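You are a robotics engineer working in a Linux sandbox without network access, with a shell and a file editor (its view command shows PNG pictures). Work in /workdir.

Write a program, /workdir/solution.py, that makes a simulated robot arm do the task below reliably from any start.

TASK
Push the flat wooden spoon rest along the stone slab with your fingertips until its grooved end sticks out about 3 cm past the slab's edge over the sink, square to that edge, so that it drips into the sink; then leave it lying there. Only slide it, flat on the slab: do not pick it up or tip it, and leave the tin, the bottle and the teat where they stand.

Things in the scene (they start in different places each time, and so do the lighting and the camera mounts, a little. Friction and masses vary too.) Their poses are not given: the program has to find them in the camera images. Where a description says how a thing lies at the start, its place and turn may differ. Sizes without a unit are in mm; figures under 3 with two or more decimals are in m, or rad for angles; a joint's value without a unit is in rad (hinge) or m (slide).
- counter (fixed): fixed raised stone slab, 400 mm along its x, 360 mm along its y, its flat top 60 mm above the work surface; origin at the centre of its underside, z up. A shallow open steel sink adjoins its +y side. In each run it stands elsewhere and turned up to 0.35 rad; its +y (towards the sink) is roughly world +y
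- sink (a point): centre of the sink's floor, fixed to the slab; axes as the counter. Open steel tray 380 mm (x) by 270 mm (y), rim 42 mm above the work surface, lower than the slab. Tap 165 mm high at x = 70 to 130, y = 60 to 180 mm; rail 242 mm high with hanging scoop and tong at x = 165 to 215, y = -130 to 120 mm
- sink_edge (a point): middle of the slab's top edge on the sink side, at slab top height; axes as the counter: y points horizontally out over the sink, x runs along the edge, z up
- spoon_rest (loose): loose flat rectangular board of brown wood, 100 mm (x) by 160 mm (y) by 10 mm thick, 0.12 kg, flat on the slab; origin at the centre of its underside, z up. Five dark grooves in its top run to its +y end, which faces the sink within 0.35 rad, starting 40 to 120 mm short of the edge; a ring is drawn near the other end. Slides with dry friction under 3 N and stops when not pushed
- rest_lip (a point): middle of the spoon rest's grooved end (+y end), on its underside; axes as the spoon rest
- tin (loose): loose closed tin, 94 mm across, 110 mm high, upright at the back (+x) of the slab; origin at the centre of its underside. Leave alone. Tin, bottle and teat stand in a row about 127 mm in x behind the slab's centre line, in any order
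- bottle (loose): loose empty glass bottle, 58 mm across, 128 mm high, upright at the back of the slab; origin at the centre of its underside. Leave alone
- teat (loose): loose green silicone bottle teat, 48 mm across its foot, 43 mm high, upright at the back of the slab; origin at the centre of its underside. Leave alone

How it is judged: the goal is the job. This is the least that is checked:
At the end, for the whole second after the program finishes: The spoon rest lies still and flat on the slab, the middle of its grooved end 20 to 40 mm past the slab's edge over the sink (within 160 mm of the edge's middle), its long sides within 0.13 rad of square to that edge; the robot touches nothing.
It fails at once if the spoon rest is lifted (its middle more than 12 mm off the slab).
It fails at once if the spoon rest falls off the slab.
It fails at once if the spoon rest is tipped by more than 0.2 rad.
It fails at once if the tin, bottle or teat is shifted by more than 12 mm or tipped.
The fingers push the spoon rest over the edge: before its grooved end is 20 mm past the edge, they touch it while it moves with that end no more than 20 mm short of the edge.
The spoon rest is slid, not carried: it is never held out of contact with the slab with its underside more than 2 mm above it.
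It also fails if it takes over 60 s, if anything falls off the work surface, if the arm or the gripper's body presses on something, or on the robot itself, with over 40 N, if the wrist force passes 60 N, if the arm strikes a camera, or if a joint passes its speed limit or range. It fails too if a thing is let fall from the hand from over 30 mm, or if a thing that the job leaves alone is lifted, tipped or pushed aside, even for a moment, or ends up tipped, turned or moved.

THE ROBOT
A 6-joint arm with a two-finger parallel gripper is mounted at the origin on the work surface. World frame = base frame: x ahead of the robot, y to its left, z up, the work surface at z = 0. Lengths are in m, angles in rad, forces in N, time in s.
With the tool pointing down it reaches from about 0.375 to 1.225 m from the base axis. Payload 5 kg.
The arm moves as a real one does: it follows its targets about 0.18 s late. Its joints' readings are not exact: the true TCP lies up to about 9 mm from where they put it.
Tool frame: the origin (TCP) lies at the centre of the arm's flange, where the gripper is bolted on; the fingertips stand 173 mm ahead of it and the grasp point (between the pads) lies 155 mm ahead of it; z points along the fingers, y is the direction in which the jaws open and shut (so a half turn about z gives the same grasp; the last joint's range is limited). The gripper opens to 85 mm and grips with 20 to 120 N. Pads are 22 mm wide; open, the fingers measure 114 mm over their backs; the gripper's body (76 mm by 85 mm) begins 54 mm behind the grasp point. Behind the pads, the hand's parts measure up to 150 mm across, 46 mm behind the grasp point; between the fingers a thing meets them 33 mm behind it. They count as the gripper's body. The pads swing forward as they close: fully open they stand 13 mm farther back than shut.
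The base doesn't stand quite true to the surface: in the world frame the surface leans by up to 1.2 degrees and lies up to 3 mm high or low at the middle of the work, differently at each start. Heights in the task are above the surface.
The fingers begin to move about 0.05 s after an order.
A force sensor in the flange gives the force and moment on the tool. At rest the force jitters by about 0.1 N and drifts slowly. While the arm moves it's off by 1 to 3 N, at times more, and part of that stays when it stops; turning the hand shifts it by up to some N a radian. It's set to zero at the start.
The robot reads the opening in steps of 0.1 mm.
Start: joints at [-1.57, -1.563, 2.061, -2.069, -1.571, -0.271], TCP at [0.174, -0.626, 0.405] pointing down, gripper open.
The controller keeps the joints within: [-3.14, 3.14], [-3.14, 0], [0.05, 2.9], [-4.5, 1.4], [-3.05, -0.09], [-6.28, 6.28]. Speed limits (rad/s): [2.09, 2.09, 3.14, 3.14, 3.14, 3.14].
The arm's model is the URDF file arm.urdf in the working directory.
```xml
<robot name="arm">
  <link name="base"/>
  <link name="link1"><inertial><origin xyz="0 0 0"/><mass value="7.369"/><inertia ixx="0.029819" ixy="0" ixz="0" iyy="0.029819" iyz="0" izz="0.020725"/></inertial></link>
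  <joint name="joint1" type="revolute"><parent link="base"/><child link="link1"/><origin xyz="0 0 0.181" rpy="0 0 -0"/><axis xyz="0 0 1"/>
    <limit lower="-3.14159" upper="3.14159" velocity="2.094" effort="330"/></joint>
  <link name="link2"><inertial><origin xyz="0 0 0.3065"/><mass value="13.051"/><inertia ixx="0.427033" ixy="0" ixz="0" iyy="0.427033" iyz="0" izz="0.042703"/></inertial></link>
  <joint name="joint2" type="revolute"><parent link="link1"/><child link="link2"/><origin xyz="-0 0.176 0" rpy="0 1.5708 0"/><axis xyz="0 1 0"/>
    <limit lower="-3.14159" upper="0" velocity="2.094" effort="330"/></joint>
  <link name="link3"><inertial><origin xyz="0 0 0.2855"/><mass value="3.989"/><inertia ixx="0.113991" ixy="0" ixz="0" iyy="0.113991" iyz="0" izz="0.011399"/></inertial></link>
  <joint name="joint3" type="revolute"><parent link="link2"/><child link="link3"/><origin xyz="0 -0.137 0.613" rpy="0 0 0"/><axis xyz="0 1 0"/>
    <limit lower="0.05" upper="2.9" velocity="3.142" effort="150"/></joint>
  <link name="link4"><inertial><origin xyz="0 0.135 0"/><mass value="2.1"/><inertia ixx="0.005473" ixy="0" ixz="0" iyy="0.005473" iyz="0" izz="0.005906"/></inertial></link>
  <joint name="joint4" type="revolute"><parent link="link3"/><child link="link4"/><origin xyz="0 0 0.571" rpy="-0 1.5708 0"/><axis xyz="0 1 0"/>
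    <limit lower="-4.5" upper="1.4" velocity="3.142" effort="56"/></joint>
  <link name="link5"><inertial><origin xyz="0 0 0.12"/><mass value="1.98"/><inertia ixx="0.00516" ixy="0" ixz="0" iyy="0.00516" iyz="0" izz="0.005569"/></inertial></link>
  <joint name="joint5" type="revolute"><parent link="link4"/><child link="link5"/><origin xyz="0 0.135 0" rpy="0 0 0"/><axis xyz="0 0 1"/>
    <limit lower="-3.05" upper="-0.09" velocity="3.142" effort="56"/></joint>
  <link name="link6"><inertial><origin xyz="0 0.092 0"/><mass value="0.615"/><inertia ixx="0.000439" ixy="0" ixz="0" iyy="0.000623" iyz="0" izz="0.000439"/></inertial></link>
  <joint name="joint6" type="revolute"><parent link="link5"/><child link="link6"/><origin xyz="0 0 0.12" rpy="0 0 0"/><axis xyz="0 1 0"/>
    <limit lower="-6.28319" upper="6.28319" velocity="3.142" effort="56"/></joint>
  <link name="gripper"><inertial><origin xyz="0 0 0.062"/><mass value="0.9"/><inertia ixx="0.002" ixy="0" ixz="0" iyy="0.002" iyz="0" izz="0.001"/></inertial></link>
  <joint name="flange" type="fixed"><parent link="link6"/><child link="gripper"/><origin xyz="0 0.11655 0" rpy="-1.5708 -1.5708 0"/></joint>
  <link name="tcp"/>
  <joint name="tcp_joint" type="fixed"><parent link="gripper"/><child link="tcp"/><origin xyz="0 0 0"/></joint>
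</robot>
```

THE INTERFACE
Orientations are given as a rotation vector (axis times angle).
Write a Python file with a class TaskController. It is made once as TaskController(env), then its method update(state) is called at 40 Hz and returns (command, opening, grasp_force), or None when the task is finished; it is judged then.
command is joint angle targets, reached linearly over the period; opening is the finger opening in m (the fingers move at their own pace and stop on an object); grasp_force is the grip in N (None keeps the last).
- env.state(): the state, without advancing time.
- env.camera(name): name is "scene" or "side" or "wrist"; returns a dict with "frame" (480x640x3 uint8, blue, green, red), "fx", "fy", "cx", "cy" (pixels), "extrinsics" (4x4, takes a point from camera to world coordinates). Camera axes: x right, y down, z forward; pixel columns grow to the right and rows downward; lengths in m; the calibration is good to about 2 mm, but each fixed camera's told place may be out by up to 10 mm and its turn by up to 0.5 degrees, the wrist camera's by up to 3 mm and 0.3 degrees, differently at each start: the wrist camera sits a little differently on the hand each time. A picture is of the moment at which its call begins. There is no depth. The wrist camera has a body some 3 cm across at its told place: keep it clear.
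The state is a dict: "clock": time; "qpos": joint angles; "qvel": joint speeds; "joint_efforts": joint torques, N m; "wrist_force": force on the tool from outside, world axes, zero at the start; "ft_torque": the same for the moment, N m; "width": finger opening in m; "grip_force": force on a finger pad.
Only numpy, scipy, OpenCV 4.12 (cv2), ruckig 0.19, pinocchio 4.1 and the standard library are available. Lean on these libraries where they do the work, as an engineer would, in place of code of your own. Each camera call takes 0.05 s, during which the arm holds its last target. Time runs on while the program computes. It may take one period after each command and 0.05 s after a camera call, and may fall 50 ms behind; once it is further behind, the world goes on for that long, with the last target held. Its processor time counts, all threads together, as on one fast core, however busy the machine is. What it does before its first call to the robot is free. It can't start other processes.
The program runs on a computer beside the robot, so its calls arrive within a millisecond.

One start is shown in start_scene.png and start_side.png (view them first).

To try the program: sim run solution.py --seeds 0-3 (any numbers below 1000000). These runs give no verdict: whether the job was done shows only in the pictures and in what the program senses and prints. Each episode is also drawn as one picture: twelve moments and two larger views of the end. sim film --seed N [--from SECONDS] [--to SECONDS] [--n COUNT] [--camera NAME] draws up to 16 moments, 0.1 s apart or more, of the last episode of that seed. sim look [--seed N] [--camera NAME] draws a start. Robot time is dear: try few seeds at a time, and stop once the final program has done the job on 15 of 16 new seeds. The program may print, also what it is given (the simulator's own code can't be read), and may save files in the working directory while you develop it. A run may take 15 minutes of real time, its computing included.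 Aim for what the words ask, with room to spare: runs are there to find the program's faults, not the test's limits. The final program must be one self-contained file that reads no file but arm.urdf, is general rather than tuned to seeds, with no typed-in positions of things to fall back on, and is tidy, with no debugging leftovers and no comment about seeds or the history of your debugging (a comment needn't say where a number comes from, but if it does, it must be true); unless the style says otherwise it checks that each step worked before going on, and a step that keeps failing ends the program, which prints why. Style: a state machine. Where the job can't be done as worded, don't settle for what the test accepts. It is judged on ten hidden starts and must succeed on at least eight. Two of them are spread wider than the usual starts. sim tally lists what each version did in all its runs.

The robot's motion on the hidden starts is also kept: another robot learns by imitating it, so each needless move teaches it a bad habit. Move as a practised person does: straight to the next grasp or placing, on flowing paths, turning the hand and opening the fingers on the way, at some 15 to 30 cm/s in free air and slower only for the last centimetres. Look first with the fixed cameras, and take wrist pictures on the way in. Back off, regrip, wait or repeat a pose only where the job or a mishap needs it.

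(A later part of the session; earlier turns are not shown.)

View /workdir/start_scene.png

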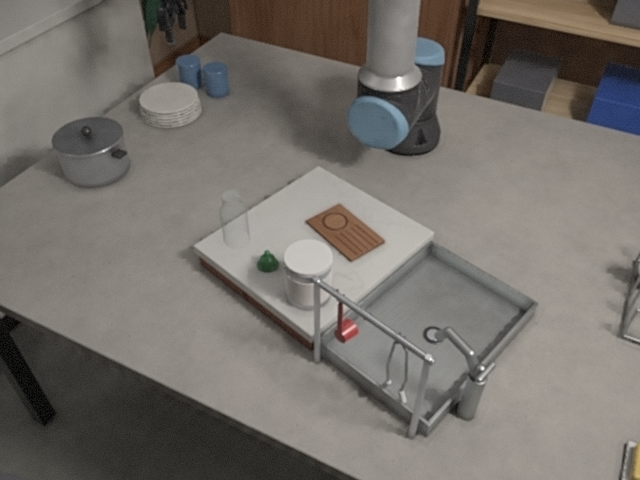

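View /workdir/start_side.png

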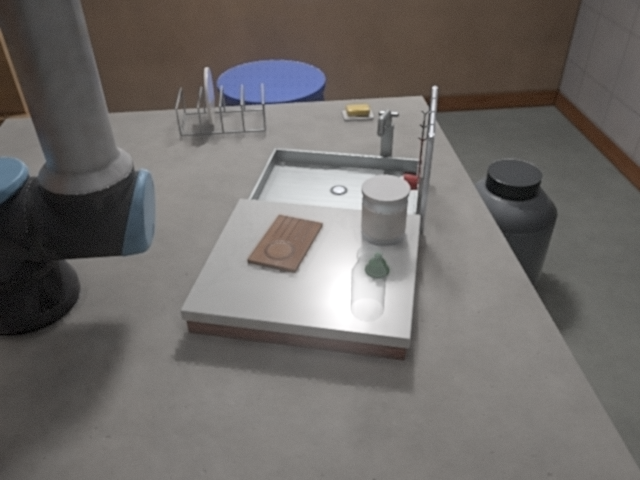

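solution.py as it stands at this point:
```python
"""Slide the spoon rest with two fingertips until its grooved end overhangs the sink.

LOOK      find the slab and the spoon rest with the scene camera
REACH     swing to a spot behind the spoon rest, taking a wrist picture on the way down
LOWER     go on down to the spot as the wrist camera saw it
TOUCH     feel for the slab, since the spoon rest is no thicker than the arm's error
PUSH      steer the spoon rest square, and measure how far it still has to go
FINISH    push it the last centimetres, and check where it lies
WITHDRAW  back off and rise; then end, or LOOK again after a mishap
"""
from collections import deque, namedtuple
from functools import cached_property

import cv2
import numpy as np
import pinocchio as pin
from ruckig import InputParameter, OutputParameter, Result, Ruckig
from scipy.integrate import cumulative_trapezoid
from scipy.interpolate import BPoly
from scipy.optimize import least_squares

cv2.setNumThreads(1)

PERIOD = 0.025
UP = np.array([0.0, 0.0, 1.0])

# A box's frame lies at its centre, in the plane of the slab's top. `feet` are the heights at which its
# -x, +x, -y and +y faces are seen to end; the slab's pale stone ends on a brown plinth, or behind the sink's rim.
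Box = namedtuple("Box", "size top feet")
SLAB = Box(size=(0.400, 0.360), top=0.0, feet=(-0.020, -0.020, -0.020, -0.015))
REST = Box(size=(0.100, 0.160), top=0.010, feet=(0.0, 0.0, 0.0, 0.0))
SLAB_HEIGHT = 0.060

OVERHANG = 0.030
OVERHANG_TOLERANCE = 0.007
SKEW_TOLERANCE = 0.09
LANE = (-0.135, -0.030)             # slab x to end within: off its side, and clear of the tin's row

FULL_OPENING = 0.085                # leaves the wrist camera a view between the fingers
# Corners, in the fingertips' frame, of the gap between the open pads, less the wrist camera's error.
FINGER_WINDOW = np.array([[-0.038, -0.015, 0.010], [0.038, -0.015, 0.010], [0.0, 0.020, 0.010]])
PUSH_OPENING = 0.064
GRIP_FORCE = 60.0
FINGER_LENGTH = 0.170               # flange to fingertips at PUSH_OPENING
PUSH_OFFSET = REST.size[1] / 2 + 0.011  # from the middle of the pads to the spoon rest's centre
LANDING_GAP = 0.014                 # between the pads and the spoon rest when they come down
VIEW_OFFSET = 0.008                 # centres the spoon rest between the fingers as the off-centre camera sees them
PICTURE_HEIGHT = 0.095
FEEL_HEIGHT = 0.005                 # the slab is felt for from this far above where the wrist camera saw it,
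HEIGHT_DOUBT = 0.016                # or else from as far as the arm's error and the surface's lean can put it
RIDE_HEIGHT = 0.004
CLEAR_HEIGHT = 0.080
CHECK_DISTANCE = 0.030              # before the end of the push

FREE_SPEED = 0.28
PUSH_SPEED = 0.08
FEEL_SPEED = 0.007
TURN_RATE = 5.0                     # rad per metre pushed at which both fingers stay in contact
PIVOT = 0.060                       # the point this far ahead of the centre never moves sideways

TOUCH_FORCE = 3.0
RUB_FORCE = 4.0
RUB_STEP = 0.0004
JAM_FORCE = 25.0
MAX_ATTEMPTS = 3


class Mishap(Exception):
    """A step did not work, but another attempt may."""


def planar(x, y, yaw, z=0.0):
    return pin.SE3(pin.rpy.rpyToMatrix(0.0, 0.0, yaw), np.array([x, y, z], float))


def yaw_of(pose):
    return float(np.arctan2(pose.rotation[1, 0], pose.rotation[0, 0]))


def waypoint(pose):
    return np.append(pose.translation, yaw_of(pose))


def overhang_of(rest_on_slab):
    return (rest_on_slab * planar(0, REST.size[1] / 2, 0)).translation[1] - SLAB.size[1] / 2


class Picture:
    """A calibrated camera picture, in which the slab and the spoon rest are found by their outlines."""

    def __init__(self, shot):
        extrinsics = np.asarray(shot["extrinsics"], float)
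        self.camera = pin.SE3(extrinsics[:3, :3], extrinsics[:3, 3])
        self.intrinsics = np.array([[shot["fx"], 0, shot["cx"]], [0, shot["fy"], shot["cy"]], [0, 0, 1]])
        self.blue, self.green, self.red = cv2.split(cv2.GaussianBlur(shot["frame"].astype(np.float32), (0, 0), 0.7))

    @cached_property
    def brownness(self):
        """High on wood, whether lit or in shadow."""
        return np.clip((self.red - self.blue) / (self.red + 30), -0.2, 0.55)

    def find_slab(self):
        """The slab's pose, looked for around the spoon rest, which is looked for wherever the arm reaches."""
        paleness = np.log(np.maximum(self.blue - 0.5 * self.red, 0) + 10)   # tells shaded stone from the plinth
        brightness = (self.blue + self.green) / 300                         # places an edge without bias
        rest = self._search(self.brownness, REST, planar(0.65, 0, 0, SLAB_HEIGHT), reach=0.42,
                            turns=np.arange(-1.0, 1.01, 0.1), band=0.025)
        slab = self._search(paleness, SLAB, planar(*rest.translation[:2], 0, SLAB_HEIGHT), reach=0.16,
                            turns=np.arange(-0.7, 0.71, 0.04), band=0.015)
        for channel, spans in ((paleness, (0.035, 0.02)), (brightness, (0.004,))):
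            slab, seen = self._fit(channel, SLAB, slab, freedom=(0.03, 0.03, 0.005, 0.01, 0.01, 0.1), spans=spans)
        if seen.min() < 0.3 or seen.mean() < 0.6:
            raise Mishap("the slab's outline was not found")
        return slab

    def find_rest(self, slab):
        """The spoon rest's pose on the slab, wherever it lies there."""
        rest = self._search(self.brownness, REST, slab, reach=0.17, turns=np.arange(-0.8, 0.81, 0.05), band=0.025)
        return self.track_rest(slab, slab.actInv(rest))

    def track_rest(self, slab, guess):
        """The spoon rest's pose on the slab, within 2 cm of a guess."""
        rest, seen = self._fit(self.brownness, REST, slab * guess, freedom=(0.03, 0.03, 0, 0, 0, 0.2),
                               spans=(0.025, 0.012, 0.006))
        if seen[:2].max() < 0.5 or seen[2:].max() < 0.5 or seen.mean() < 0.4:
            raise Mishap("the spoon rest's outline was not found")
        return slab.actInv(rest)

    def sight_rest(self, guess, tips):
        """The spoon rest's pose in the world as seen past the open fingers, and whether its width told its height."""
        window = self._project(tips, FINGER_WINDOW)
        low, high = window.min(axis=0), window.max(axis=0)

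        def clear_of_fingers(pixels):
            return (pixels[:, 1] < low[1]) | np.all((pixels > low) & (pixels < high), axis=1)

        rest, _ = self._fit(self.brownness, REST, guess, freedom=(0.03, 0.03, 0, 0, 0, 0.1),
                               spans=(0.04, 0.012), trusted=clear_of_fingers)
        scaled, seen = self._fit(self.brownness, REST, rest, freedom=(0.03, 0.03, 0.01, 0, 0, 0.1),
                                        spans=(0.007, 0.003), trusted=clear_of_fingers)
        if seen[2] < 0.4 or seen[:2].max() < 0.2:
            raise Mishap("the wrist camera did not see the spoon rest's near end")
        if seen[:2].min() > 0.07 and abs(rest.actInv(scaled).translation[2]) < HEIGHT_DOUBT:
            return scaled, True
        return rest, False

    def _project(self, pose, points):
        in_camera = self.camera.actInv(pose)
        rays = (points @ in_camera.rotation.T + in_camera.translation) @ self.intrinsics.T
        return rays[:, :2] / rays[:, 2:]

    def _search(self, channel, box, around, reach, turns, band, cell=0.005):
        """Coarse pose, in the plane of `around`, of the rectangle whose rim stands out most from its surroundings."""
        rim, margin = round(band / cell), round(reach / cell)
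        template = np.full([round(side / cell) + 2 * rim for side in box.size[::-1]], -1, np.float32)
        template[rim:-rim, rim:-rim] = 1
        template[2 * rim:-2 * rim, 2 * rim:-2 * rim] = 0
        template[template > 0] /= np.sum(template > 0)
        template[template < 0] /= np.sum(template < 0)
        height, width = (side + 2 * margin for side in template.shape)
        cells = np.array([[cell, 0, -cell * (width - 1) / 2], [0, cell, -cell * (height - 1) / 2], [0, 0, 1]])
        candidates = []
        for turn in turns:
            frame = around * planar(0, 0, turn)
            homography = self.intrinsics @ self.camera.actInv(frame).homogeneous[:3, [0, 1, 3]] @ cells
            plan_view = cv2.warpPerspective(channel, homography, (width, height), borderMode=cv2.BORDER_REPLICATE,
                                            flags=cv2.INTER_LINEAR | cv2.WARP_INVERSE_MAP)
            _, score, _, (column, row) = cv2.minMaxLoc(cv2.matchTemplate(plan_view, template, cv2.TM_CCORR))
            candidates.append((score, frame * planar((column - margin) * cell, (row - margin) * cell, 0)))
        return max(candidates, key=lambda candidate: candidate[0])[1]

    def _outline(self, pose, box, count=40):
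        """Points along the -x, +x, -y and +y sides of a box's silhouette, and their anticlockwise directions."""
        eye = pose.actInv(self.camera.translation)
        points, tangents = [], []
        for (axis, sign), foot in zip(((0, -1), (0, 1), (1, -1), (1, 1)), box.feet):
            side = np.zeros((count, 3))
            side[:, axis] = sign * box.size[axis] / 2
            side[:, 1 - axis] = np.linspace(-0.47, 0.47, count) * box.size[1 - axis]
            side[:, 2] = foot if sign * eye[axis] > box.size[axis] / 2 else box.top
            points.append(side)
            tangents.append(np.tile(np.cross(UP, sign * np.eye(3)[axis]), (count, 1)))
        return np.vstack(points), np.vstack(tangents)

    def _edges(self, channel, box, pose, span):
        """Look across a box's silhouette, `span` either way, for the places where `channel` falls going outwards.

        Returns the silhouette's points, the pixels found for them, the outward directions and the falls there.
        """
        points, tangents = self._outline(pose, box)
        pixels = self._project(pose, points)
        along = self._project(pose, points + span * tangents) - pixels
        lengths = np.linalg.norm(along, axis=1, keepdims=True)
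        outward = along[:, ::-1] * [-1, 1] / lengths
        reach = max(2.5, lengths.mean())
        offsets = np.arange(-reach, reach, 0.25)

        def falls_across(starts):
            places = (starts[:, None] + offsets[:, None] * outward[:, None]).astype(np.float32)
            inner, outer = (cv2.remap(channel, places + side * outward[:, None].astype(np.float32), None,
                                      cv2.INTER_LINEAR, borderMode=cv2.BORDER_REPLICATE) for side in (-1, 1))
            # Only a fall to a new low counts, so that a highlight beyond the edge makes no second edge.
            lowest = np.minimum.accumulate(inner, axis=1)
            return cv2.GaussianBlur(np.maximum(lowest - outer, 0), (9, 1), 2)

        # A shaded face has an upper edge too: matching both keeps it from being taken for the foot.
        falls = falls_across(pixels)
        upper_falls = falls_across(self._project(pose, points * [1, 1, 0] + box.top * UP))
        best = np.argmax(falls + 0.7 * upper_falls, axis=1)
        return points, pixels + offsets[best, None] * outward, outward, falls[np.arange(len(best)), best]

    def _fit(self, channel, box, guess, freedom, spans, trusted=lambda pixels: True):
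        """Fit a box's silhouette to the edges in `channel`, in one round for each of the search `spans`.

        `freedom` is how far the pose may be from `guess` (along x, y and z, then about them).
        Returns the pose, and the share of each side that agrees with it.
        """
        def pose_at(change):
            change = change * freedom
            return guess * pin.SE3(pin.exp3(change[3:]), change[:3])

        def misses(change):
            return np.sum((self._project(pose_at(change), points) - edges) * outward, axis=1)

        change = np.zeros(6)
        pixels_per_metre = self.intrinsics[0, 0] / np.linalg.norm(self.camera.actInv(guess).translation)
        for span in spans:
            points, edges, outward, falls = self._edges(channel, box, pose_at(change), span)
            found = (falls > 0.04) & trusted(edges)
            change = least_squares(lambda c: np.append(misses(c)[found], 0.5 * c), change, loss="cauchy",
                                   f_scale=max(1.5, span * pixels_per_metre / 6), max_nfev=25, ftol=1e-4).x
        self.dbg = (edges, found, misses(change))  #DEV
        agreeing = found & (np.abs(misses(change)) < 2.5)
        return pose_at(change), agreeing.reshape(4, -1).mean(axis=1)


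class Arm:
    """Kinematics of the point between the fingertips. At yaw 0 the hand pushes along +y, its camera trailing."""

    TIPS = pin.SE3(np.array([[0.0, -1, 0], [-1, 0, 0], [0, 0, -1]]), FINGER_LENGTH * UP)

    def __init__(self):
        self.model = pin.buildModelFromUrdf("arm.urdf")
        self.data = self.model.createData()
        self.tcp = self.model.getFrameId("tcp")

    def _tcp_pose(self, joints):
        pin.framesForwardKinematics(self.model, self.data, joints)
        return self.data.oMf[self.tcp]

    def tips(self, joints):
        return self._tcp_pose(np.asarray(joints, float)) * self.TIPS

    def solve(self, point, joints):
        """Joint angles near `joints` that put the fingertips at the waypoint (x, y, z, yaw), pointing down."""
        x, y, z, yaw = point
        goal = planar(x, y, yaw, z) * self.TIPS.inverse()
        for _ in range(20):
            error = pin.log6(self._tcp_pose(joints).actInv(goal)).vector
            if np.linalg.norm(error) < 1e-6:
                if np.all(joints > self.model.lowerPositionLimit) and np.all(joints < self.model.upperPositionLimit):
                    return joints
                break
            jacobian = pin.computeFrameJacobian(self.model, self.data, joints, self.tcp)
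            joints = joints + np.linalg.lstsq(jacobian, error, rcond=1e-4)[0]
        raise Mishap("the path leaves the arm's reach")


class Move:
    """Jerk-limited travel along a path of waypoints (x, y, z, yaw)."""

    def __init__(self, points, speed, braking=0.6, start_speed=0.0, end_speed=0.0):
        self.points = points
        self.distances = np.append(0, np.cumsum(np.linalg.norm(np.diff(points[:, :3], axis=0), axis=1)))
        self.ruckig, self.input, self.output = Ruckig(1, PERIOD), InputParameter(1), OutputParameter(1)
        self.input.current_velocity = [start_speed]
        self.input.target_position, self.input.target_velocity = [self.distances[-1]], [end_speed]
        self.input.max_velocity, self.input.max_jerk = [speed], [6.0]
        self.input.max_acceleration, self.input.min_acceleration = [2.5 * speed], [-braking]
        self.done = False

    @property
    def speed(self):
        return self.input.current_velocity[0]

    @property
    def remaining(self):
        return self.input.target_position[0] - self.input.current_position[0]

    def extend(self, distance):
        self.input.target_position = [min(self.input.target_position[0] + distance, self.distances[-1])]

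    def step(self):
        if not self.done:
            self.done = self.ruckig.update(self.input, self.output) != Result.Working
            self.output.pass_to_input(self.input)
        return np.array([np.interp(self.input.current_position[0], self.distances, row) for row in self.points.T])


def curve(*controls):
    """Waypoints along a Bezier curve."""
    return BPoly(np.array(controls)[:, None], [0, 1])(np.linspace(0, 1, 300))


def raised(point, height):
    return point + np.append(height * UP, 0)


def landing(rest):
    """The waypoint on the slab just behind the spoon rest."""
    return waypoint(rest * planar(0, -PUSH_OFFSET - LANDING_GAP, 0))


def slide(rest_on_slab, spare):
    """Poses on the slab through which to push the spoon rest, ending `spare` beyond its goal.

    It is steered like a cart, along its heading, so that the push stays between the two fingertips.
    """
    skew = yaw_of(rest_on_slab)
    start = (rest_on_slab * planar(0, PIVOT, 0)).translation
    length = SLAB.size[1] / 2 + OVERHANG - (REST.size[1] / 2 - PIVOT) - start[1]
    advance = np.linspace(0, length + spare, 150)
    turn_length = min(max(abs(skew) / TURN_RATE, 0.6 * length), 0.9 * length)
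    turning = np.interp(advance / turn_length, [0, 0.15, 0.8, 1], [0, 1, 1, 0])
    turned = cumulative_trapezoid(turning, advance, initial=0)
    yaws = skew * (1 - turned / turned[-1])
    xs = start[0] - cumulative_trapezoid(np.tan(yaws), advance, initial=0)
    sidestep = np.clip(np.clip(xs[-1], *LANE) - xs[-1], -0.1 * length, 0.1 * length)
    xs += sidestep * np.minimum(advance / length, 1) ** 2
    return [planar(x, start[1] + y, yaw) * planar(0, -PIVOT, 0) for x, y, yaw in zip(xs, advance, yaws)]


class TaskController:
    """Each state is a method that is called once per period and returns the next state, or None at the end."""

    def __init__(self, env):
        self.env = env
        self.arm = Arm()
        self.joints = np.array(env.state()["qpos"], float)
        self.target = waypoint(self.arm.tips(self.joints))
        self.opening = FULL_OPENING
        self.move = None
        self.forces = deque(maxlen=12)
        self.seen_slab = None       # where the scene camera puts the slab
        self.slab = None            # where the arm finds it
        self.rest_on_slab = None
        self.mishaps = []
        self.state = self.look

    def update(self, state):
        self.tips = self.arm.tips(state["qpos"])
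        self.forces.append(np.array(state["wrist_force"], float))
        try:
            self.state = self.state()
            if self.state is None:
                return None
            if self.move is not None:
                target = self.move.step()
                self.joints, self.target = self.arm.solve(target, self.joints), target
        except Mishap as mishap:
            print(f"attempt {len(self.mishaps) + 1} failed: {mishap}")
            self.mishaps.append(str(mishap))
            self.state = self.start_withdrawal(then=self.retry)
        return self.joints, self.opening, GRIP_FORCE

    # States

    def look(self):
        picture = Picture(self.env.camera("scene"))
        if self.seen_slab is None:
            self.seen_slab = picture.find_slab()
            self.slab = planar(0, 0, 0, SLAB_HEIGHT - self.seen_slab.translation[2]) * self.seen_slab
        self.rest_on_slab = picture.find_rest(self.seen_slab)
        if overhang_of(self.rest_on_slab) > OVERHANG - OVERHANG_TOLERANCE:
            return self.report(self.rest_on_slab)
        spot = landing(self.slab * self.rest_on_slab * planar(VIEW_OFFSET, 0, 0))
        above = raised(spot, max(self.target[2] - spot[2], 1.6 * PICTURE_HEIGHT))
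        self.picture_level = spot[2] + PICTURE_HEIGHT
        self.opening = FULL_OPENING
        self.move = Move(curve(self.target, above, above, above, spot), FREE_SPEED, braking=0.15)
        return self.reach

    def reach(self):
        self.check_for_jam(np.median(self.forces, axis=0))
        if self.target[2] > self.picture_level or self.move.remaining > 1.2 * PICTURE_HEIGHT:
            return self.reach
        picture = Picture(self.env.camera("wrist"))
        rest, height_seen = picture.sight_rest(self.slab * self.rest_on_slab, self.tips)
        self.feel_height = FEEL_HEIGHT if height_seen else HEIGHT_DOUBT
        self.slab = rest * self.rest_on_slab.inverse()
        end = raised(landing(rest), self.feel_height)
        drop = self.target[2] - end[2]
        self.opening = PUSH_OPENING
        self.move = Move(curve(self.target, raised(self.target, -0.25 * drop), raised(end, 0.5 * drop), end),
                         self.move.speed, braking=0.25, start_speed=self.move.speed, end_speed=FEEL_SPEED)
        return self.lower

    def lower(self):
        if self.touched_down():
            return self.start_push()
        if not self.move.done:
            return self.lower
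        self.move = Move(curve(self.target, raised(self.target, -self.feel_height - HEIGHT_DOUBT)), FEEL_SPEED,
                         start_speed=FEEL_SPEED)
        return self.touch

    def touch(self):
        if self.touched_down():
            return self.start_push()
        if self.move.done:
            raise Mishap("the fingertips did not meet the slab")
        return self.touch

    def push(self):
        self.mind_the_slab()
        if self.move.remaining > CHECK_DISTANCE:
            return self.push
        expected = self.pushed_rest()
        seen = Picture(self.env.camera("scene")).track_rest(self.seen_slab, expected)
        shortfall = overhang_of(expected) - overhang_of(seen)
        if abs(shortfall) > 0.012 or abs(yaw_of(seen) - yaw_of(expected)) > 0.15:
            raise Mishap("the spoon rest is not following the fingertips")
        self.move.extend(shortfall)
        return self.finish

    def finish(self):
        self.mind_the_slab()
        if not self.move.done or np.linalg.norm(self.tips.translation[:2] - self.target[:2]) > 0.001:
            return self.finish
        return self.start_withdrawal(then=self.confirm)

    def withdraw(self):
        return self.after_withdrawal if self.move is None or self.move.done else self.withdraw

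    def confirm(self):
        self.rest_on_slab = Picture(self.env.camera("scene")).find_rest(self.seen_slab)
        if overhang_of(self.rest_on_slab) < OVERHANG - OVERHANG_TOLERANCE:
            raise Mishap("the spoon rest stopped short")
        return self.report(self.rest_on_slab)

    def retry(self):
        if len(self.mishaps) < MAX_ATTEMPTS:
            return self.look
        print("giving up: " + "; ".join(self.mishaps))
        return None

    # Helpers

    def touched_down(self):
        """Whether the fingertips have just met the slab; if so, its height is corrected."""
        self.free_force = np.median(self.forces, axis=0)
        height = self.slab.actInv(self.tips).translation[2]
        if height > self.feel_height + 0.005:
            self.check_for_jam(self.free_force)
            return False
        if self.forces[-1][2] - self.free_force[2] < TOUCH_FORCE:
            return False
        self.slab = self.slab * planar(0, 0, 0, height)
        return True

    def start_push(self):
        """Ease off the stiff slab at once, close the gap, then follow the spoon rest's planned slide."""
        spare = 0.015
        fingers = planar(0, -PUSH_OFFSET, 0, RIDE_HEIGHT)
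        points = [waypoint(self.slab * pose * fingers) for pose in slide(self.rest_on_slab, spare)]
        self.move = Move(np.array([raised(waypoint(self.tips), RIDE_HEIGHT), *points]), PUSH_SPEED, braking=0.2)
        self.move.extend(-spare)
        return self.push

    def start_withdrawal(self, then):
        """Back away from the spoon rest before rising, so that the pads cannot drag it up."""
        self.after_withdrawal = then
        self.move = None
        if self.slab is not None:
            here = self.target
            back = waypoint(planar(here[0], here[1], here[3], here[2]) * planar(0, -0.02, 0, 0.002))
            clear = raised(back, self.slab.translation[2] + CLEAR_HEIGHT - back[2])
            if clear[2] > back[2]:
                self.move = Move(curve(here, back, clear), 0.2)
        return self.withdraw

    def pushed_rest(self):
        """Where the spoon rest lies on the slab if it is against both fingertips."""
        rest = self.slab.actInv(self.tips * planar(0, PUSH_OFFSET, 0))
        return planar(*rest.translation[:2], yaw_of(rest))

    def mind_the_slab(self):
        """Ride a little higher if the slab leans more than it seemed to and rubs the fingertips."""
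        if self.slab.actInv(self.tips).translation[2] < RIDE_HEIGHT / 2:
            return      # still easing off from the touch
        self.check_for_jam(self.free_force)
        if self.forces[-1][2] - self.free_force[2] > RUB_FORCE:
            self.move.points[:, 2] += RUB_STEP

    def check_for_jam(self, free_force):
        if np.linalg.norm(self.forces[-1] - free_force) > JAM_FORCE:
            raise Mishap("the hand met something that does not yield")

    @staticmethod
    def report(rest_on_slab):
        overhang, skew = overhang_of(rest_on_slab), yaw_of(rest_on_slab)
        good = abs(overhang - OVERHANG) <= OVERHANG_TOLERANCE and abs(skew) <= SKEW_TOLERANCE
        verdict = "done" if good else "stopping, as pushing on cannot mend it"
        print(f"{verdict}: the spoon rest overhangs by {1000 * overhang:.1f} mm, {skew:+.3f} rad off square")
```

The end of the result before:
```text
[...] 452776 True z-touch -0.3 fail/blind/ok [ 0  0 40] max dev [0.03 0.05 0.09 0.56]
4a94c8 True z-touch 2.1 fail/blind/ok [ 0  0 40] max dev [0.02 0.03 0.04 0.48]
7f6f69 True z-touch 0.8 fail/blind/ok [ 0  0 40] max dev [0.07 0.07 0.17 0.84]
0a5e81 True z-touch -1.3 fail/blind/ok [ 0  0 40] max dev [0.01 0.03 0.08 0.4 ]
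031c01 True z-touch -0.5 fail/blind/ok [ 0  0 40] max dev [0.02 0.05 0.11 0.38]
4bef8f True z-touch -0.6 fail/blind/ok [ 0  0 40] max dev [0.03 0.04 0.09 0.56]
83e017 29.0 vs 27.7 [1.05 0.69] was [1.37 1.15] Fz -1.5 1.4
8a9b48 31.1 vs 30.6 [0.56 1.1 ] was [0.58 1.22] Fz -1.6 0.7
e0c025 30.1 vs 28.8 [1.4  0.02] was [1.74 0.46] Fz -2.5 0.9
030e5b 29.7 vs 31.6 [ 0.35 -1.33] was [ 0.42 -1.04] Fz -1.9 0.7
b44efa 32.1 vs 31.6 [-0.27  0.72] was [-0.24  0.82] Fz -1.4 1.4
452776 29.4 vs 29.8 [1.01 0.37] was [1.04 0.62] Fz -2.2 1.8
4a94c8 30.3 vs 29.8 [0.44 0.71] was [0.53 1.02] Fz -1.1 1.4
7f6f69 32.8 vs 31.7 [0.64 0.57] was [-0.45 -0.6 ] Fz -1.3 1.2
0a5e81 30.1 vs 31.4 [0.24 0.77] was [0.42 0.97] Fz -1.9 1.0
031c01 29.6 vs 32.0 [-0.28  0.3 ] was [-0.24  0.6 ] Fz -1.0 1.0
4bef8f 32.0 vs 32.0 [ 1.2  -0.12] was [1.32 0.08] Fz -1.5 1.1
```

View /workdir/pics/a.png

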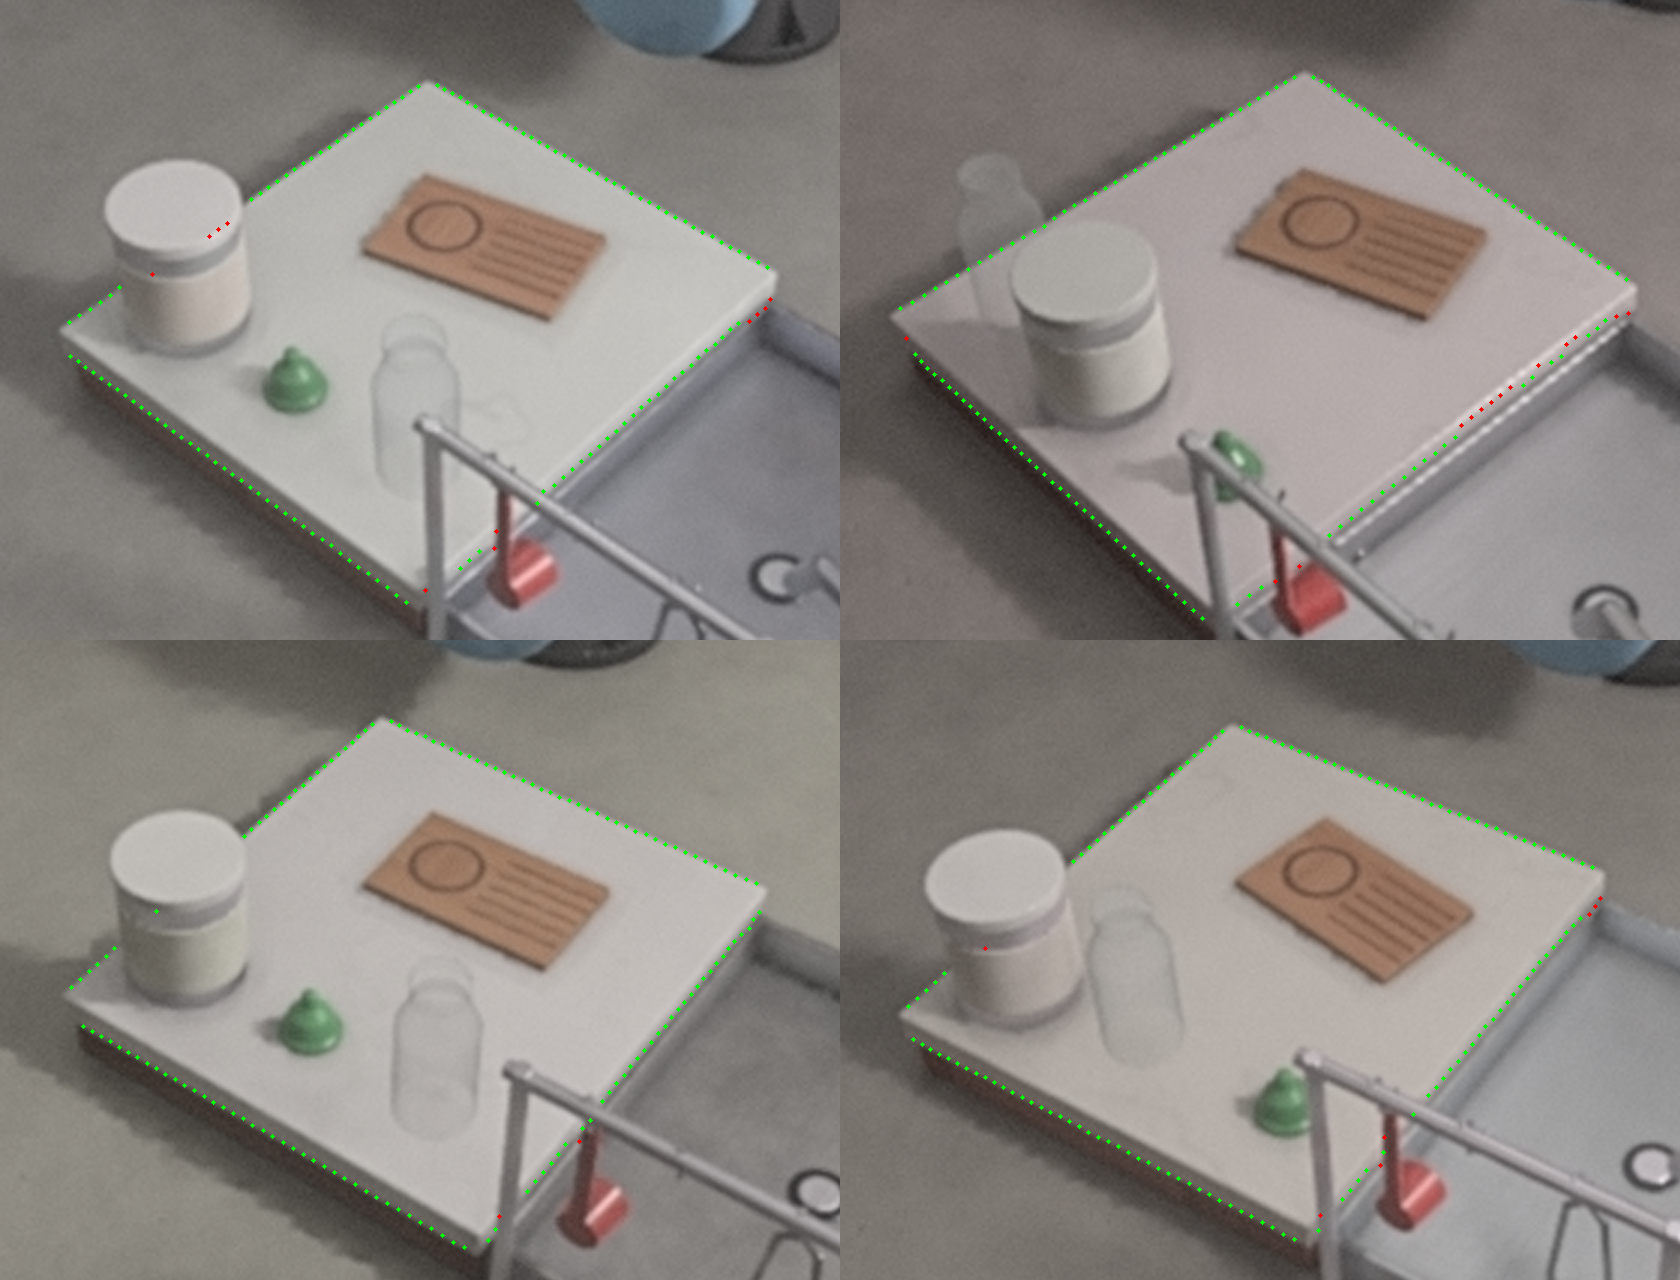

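```bash
cd /workdir; python3 - <<'E'
s=open('solution.py').read()
def rep(a,b):
    global s
    assert s.count(a)==1,a
    s=s.replace(a,b)
def between(a,b,new):
    global s
    i=s.index(a); j=s.index(b,i); s=s[:i]+new+s[j:]
rep("        self.dbg = (edges, found, misses(change))  #DEV\n","")
between("LOOK      find",'"""\nfrom','''LOOK      find the slab and the spoon rest with the scene camera
REACH     swing to a spot behind the spoon rest, taking a wrist picture on the way down
LOWER     go on down to the spot as the wrist camera saw it
TOUCH     feel for the slab, since the spoon rest is hardly thicker than the arm's error
PUSH      steer the spoon rest square, and measure how far it still has to go
FINISH    push it the last centimetres
WITHDRAW  back off and rise
CONFIRM   check where the spoon rest lies
RETRY     after a mishap, LOOK again or give up
''')
s=s[:s.index("class TaskController")]+'''class TaskController:
    """Each state is a method that is called once per period and returns the next state, or None at the end."""

    def __init__(self, env):
        self.env = env
        self.arm = Arm()
        self.joints = np.array(env.state()["qpos"], float)
        self.tips = self.arm.tips(self.joints)
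        self.target = waypoint(self.tips)
        self.opening = FULL_OPENING
        self.move = None
        self.forces = deque(maxlen=12)
        self.free_force = None      # what the sensor reads while the hand touches nothing
        self.seen_slab = None       # where the scene camera puts the slab
        self.slab = None            # where the arm finds it
        self.rest_on_slab = None
        self.feel_height = HEIGHT_DOUBT
        self.mishaps = []
        self.after_withdrawal = None
        self.state = self.look

    def update(self, state):
        self.tips = self.arm.tips(state["qpos"])
        self.forces.append(np.array(state["wrist_force"], float))
        try:
            self.state = self.state()
            self.follow_move()
        except Mishap as mishap:
            print(f"attempt {len(self.mishaps) + 1} failed: {mishap}")
            self.mishaps.append(str(mishap))
            if self.move is None or self.state == self.withdraw:
                self.move, self.state = None, self.retry
            else:
                self.state = self.start_withdrawal(then=self.retry)
                self.joints = self.arm.solve(self.target, self.joints)
        return None if self.state is None else (self.joints, self.opening, GRIP_FORCE)

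    # States

    def look(self):
        picture = Picture(self.env.camera("scene"))
        if self.seen_slab is None:
            self.seen_slab = picture.find_slab()
            self.slab = planar(0, 0, 0, SLAB_HEIGHT - self.seen_slab.translation[2]) * self.seen_slab
        self.rest_on_slab = picture.find_rest(self.seen_slab)
        if overhang_of(self.rest_on_slab) >= OVERHANG - OVERHANG_TOLERANCE:
            return self.confirm
        spot = landing(self.slab * self.rest_on_slab * planar(VIEW_OFFSET, 0, 0))
        above = raised(spot, max(self.target[2] - spot[2], 1.6 * PICTURE_DISTANCE))
        self.opening = FULL_OPENING
        self.move = Move(curve(self.target, above, above, above, spot), FREE_SPEED, braking=0.15)
        return self.reach

    def reach(self):
        self.free_force = np.median(self.forces, axis=0)
        self.check_for_jam()
        if self.move.remaining > PICTURE_DISTANCE:
            return self.reach
        picture = Picture(self.env.camera("wrist"))
        rest, height_seen = picture.sight_rest(self.slab * self.rest_on_slab, self.tips)
        self.slab = rest * self.rest_on_slab.inverse()
        self.feel_height = FEEL_HEIGHT if height_seen else HEIGHT_DOUBT
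        end = raised(landing(rest), self.feel_height)
        drop = self.target[2] - end[2]
        self.opening = PUSH_OPENING
        self.move = Move(curve(self.target, raised(self.target, -0.25 * drop), raised(end, 0.5 * drop), end),
                         self.move.speed, braking=0.25, start_speed=self.move.speed, end_speed=FEEL_SPEED)
        return self.lower

    def lower(self):
        if self.touched_down():
            return self.start_push()
        if not self.move.done:
            return self.lower
        deepest = raised(self.target, -self.feel_height - HEIGHT_DOUBT)
        self.move = Move(curve(self.target, deepest), FEEL_SPEED, start_speed=FEEL_SPEED)
        return self.touch

    def touch(self):
        if self.touched_down():
            return self.start_push()
        if self.move.done:
            raise Mishap("the fingertips did not meet the slab")
        return self.touch

    def push(self):
        self.mind_the_slab()
        if self.move.remaining > CHECK_DISTANCE or self.tip_height() < RIDE_HEIGHT / 2:
            return self.push
        held = self.slab.actInv(self.tips * planar(0, PUSH_OFFSET, 0))
        expected = planar(*held.translation[:2], yaw_of(held))
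        seen = Picture(self.env.camera("scene")).track_rest(self.seen_slab, expected)
        touching = overhang_of(expected) > overhang_of(self.rest_on_slab) + 0.003
        if not touching:
            return self.finish      # too short a push to learn anything from
        shortfall = overhang_of(expected) - overhang_of(seen)
        if abs(shortfall) > SPARE_TRAVEL or abs(yaw_of(seen) - yaw_of(expected)) > 0.15:
            raise Mishap("the spoon rest is not following the fingertips")
        self.move.extend(shortfall)
        return self.finish

    def finish(self):
        self.mind_the_slab()
        if not self.move.done or np.linalg.norm(self.tips.translation[:2] - self.target[:2]) > 0.001:
            return self.finish
        return self.start_withdrawal(then=self.confirm)

    def withdraw(self):
        if not self.move.done:
            return self.withdraw
        self.move = None
        return self.after_withdrawal

    def confirm(self):
        self.rest_on_slab = Picture(self.env.camera("scene")).find_rest(self.seen_slab)
        overhang, skew = overhang_of(self.rest_on_slab), yaw_of(self.rest_on_slab)
        if overhang < OVERHANG - OVERHANG_TOLERANCE:
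            raise Mishap("the spoon rest stopped short")
        good = overhang <= OVERHANG + OVERHANG_TOLERANCE and abs(skew) <= SKEW_TOLERANCE
        verdict = "done" if good else "stopping, as pushing on cannot mend it"
        print(f"{verdict}: the spoon rest overhangs by {1000 * overhang:.1f} mm, {skew:+.3f} rad off square")
        return None

    def retry(self):
        if len(self.mishaps) < MAX_ATTEMPTS:
            return self.look
        print("giving up: " + "; ".join(self.mishaps))
        return None

    # Helpers

    def follow_move(self):
        if self.move is not None:
            target = self.move.step()
            self.joints, self.target = self.arm.solve(target, self.joints), target

    def start_push(self):
        """Ease off the stiff slab at once, close the gap, then follow the spoon rest's planned slide."""
        fingers = planar(0, -PUSH_OFFSET, 0, RIDE_HEIGHT)
        points = [waypoint(self.slab * pose * fingers) for pose in slide(self.rest_on_slab)]
        self.move = Move(np.array([raised(waypoint(self.tips), RIDE_HEIGHT), *points]), PUSH_SPEED, braking=0.2)
        self.move.extend(-SPARE_TRAVEL)
        return self.push

    def start_withdrawal(self, then):
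        """Back away from the spoon rest before rising, so that the pads cannot drag it up."""
        x, y, z, yaw = self.target
        back = waypoint(planar(x, y, yaw, z) * planar(0, -0.02, 0, 0.002))
        clear = raised(back, max(self.slab.translation[2] + CLEAR_HEIGHT - back[2], 0.01))
        self.move = Move(curve(self.target, back, clear), WITHDRAW_SPEED)
        self.after_withdrawal = then
        return self.withdraw

    def tip_height(self):
        return self.slab.actInv(self.tips).translation[2]

    def touched_down(self):
        """Whether the fingertips have just met the slab; if so, its height is corrected."""
        self.free_force = np.median(self.forces, axis=0)
        if self.tip_height() > self.feel_height + 0.005:
            self.check_for_jam()
            return False
        if self.forces[-1][2] - self.free_force[2] < TOUCH_FORCE:
            return False
        self.slab = self.slab * planar(0, 0, 0, self.tip_height())
        return True

    def mind_the_slab(self):
        """Ride a little higher if the slab leans more than it seemed to and rubs the fingertips."""
        if self.tip_height() < RIDE_HEIGHT / 2:
            return      # still easing off from the touch
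        self.check_for_jam()
        if self.forces[-1][2] - self.free_force[2] > RUB_FORCE:
            self.move.points[:, 2] += RUB_STEP

    def check_for_jam(self):
        if np.linalg.norm(self.forces[-1] - self.free_force) > JAM_FORCE:
            self.target = raised(waypoint(self.tips), RIDE_HEIGHT)
            raise Mishap("the hand met something that does not yield")
'''
between("        if self.move.remaining > CHECK_DISTANCE or","        shortfall =",'''        held = self.slab.actInv(self.tips * planar(0, PUSH_OFFSET, 0))
        expected = planar(*held.translation[:2], yaw_of(held))
        under_way = overhang_of(expected) > overhang_of(self.rest_on_slab) + 0.004
        if not self.move.done and (self.move.remaining > CHECK_DISTANCE or not under_way):
            return self.push
        seen = Picture(self.env.camera("scene")).track_rest(self.seen_slab, expected)
''')
rep("        self.move.extend(shortfall)\n","        self.move.extend(shortfall)\n")
rep('''    def extend(self, distance):
        self.input.target_position = [min(self.input.target_position[0] + distance, self.distances[-1])]
''','''    def extend(self, distance):
        """Shift the end of the travel along the path."""
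        self.input.target_position = [min(self.input.target_position[0] + distance, self.distances[-1])]
        self.done = False
''')
rep("def slide(rest_on_slab, spare):","def slide(rest_on_slab):")
rep("ending `spare` beyond","ending SPARE_TRAVEL beyond")
rep("length + spare","length + SPARE_TRAVEL")
rep("PICTURE_HEIGHT = 0.095\n","PICTURE_DISTANCE = 0.095            # before the end of the reach\n")
rep("FREE_SPEED = 0.28\n","FREE_SPEED = 0.28\nWITHDRAW_SPEED = 0.20\n")
rep("CHECK_DISTANCE = 0.030              # before the end of the push\n","CHECK_DISTANCE = 0.030              # before the end of the push\nSPARE_TRAVEL = 0.012                # by which that check may shift the end\n")
rep("RIDE_HEIGHT = 0.004\n","RIDE_HEIGHT = 0.004                 # of the fingertips above the slab while they push\n")
open('solution.py','w').write(s)
E
sed -n 1,130p solution.py; awk 'length>120' solution.py
```

```text
"""Slide the spoon rest with two fingertips until its grooved end overhangs the sink.

LOOK      find the slab and the spoon rest with the scene camera
REACH     swing to a spot behind the spoon rest, taking a wrist picture on the way down
LOWER     go on down to the spot as the wrist camera saw it
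TOUCH     feel for the slab, since the spoon rest is hardly thicker than the arm's error
PUSH      steer the spoon rest square, and measure how far it still has to go
FINISH    push it the last centimetres
WITHDRAW  back off and rise
CONFIRM   check where the spoon rest lies
RETRY     after a mishap, LOOK again or give up
"""
from collections import deque, namedtuple
from functools import cached_property

import cv2
import numpy as np
import pinocchio as pin
from ruckig import InputParameter, OutputParameter, Result, Ruckig
from scipy.integrate import cumulative_trapezoid
from scipy.interpolate import BPoly
from scipy.optimize import least_squares

cv2.setNumThreads(1)

PERIOD = 0.025
UP = np.array([0.0, 0.0, 1.0])

# A box's frame lies at its centre, in the plane of the slab's top. `feet` are the heights at which its
# -x, +x, -y and +y faces are seen to end; the slab's pale stone ends on a brown plinth, or behind the sink's rim.
Box = namedtuple("Box", "size top feet")
SLAB = Box(size=(0.400, 0.360), top=0.0, feet=(-0.020, -0.020, -0.020, -0.015))
REST = Box(size=(0.100, 0.160), top=0.010, feet=(0.0, 0.0, 0.0, 0.0))
SLAB_HEIGHT = 0.060

OVERHANG = 0.030
OVERHANG_TOLERANCE = 0.007
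SKEW_TOLERANCE = 0.09
LANE = (-0.135, -0.030)             # slab x to end within: off its side, and clear of the tin's row

FULL_OPENING = 0.085                # leaves the wrist camera a view between the fingers
# Corners, in the fingertips' frame, of the gap between the open pads, less the wrist camera's error.
FINGER_WINDOW = np.array([[-0.038, -0.015, 0.010], [0.038, -0.015, 0.010], [0.0, 0.020, 0.010]])
PUSH_OPENING = 0.064
GRIP_FORCE = 60.0
FINGER_LENGTH = 0.170               # flange to fingertips at PUSH_OPENING
PUSH_OFFSET = REST.size[1] / 2 + 0.011  # from the middle of the pads to the spoon rest's centre
LANDING_GAP = 0.014                 # between the pads and the spoon rest when they come down
VIEW_OFFSET = 0.008                 # centres the spoon rest between the fingers as the off-centre camera sees them
PICTURE_DISTANCE = 0.095            # before the end of the reach
FEEL_HEIGHT = 0.005                 # the slab is felt for from this far above where the wrist camera saw it,
HEIGHT_DOUBT = 0.016                # or else from as far as the arm's error and the surface's lean can put it
RIDE_HEIGHT = 0.004                 # of the fingertips above the slab while they push
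CLEAR_HEIGHT = 0.080
CHECK_DISTANCE = 0.030              # before the end of the push
SPARE_TRAVEL = 0.012                # by which that check may shift the end

FREE_SPEED = 0.28
WITHDRAW_SPEED = 0.20
PUSH_SPEED = 0.08
FEEL_SPEED = 0.007
TURN_RATE = 5.0                     # rad per metre pushed at which both fingers stay in contact
PIVOT = 0.060                       # the point this far ahead of the centre never moves sideways

TOUCH_FORCE = 3.0
RUB_FORCE = 4.0
RUB_STEP = 0.0004
JAM_FORCE = 25.0
MAX_ATTEMPTS = 3


class Mishap(Exception):
    """A step did not work, but another attempt may."""


def planar(x, y, yaw, z=0.0):
    return pin.SE3(pin.rpy.rpyToMatrix(0.0, 0.0, yaw), np.array([x, y, z], float))


def yaw_of(pose):
    return float(np.arctan2(pose.rotation[1, 0], pose.rotation[0, 0]))


def waypoint(pose):
    return np.append(pose.translation, yaw_of(pose))


def overhang_of(rest_on_slab):
    return (rest_on_slab * planar(0, REST.size[1] / 2, 0)).translation[1] - SLAB.size[1] / 2


class Picture:
    """A calibrated camera picture, in which the slab and the spoon rest are found by their outlines."""

    def __init__(self, shot):
        extrinsics = np.asarray(shot["extrinsics"], float)
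        self.camera = pin.SE3(extrinsics[:3, :3], extrinsics[:3, 3])
        self.intrinsics = np.array([[shot["fx"], 0, shot["cx"]], [0, shot["fy"], shot["cy"]], [0, 0, 1]])
        self.blue, self.green, self.red = cv2.split(cv2.GaussianBlur(shot["frame"].astype(np.float32), (0, 0), 0.7))

    @cached_property
    def brownness(self):
        """High on wood, whether lit or in shadow."""
        return np.clip((self.red - self.blue) / (self.red + 30), -0.2, 0.55)

    def find_slab(self):
        """The slab's pose, looked for around the spoon rest, which is looked for wherever the arm reaches."""
        paleness = np.log(np.maximum(self.blue - 0.5 * self.red, 0) + 10)   # tells shaded stone from the plinth
        brightness = (self.blue + self.green) / 300                         # places an edge without bias
        rest = self._search(self.brownness, REST, planar(0.65, 0, 0, SLAB_HEIGHT), reach=0.42,
                            turns=np.arange(-1.0, 1.01, 0.1), band=0.025)
        slab = self._search(paleness, SLAB, planar(*rest.translation[:2], 0, SLAB_HEIGHT), reach=0.16,
                            turns=np.arange(-0.7, 0.71, 0.04), band=0.015)
        for channel, spans in ((paleness, (0.035, 0.02)), (brightness, (0.004,))):
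            slab, seen = self._fit(channel, SLAB, slab, freedom=(0.03, 0.03, 0.005, 0.01, 0.01, 0.1), spans=spans)
        if seen.min() < 0.3 or seen.mean() < 0.6:
            raise Mishap("the slab's outline was not found")
        return slab

    def find_rest(self, slab):
        """The spoon rest's pose on the slab, wherever it lies there."""
        rest = self._search(self.brownness, REST, slab, reach=0.17, turns=np.arange(-0.8, 0.81, 0.05), band=0.025)
        return self.track_rest(slab, slab.actInv(rest))

    def track_rest(self, slab, guess):
        """The spoon rest's pose on the slab, within 2 cm of a guess."""
        rest, seen = self._fit(self.brownness, REST, slab * guess, freedom=(0.03, 0.03, 0, 0, 0, 0.2),
                               spans=(0.025, 0.012, 0.006))
        if seen[:2].max() < 0.5 or seen[2:].max() < 0.5 or seen.mean() < 0.4:
            raise Mishap("the spoon rest's outline was not found")
```

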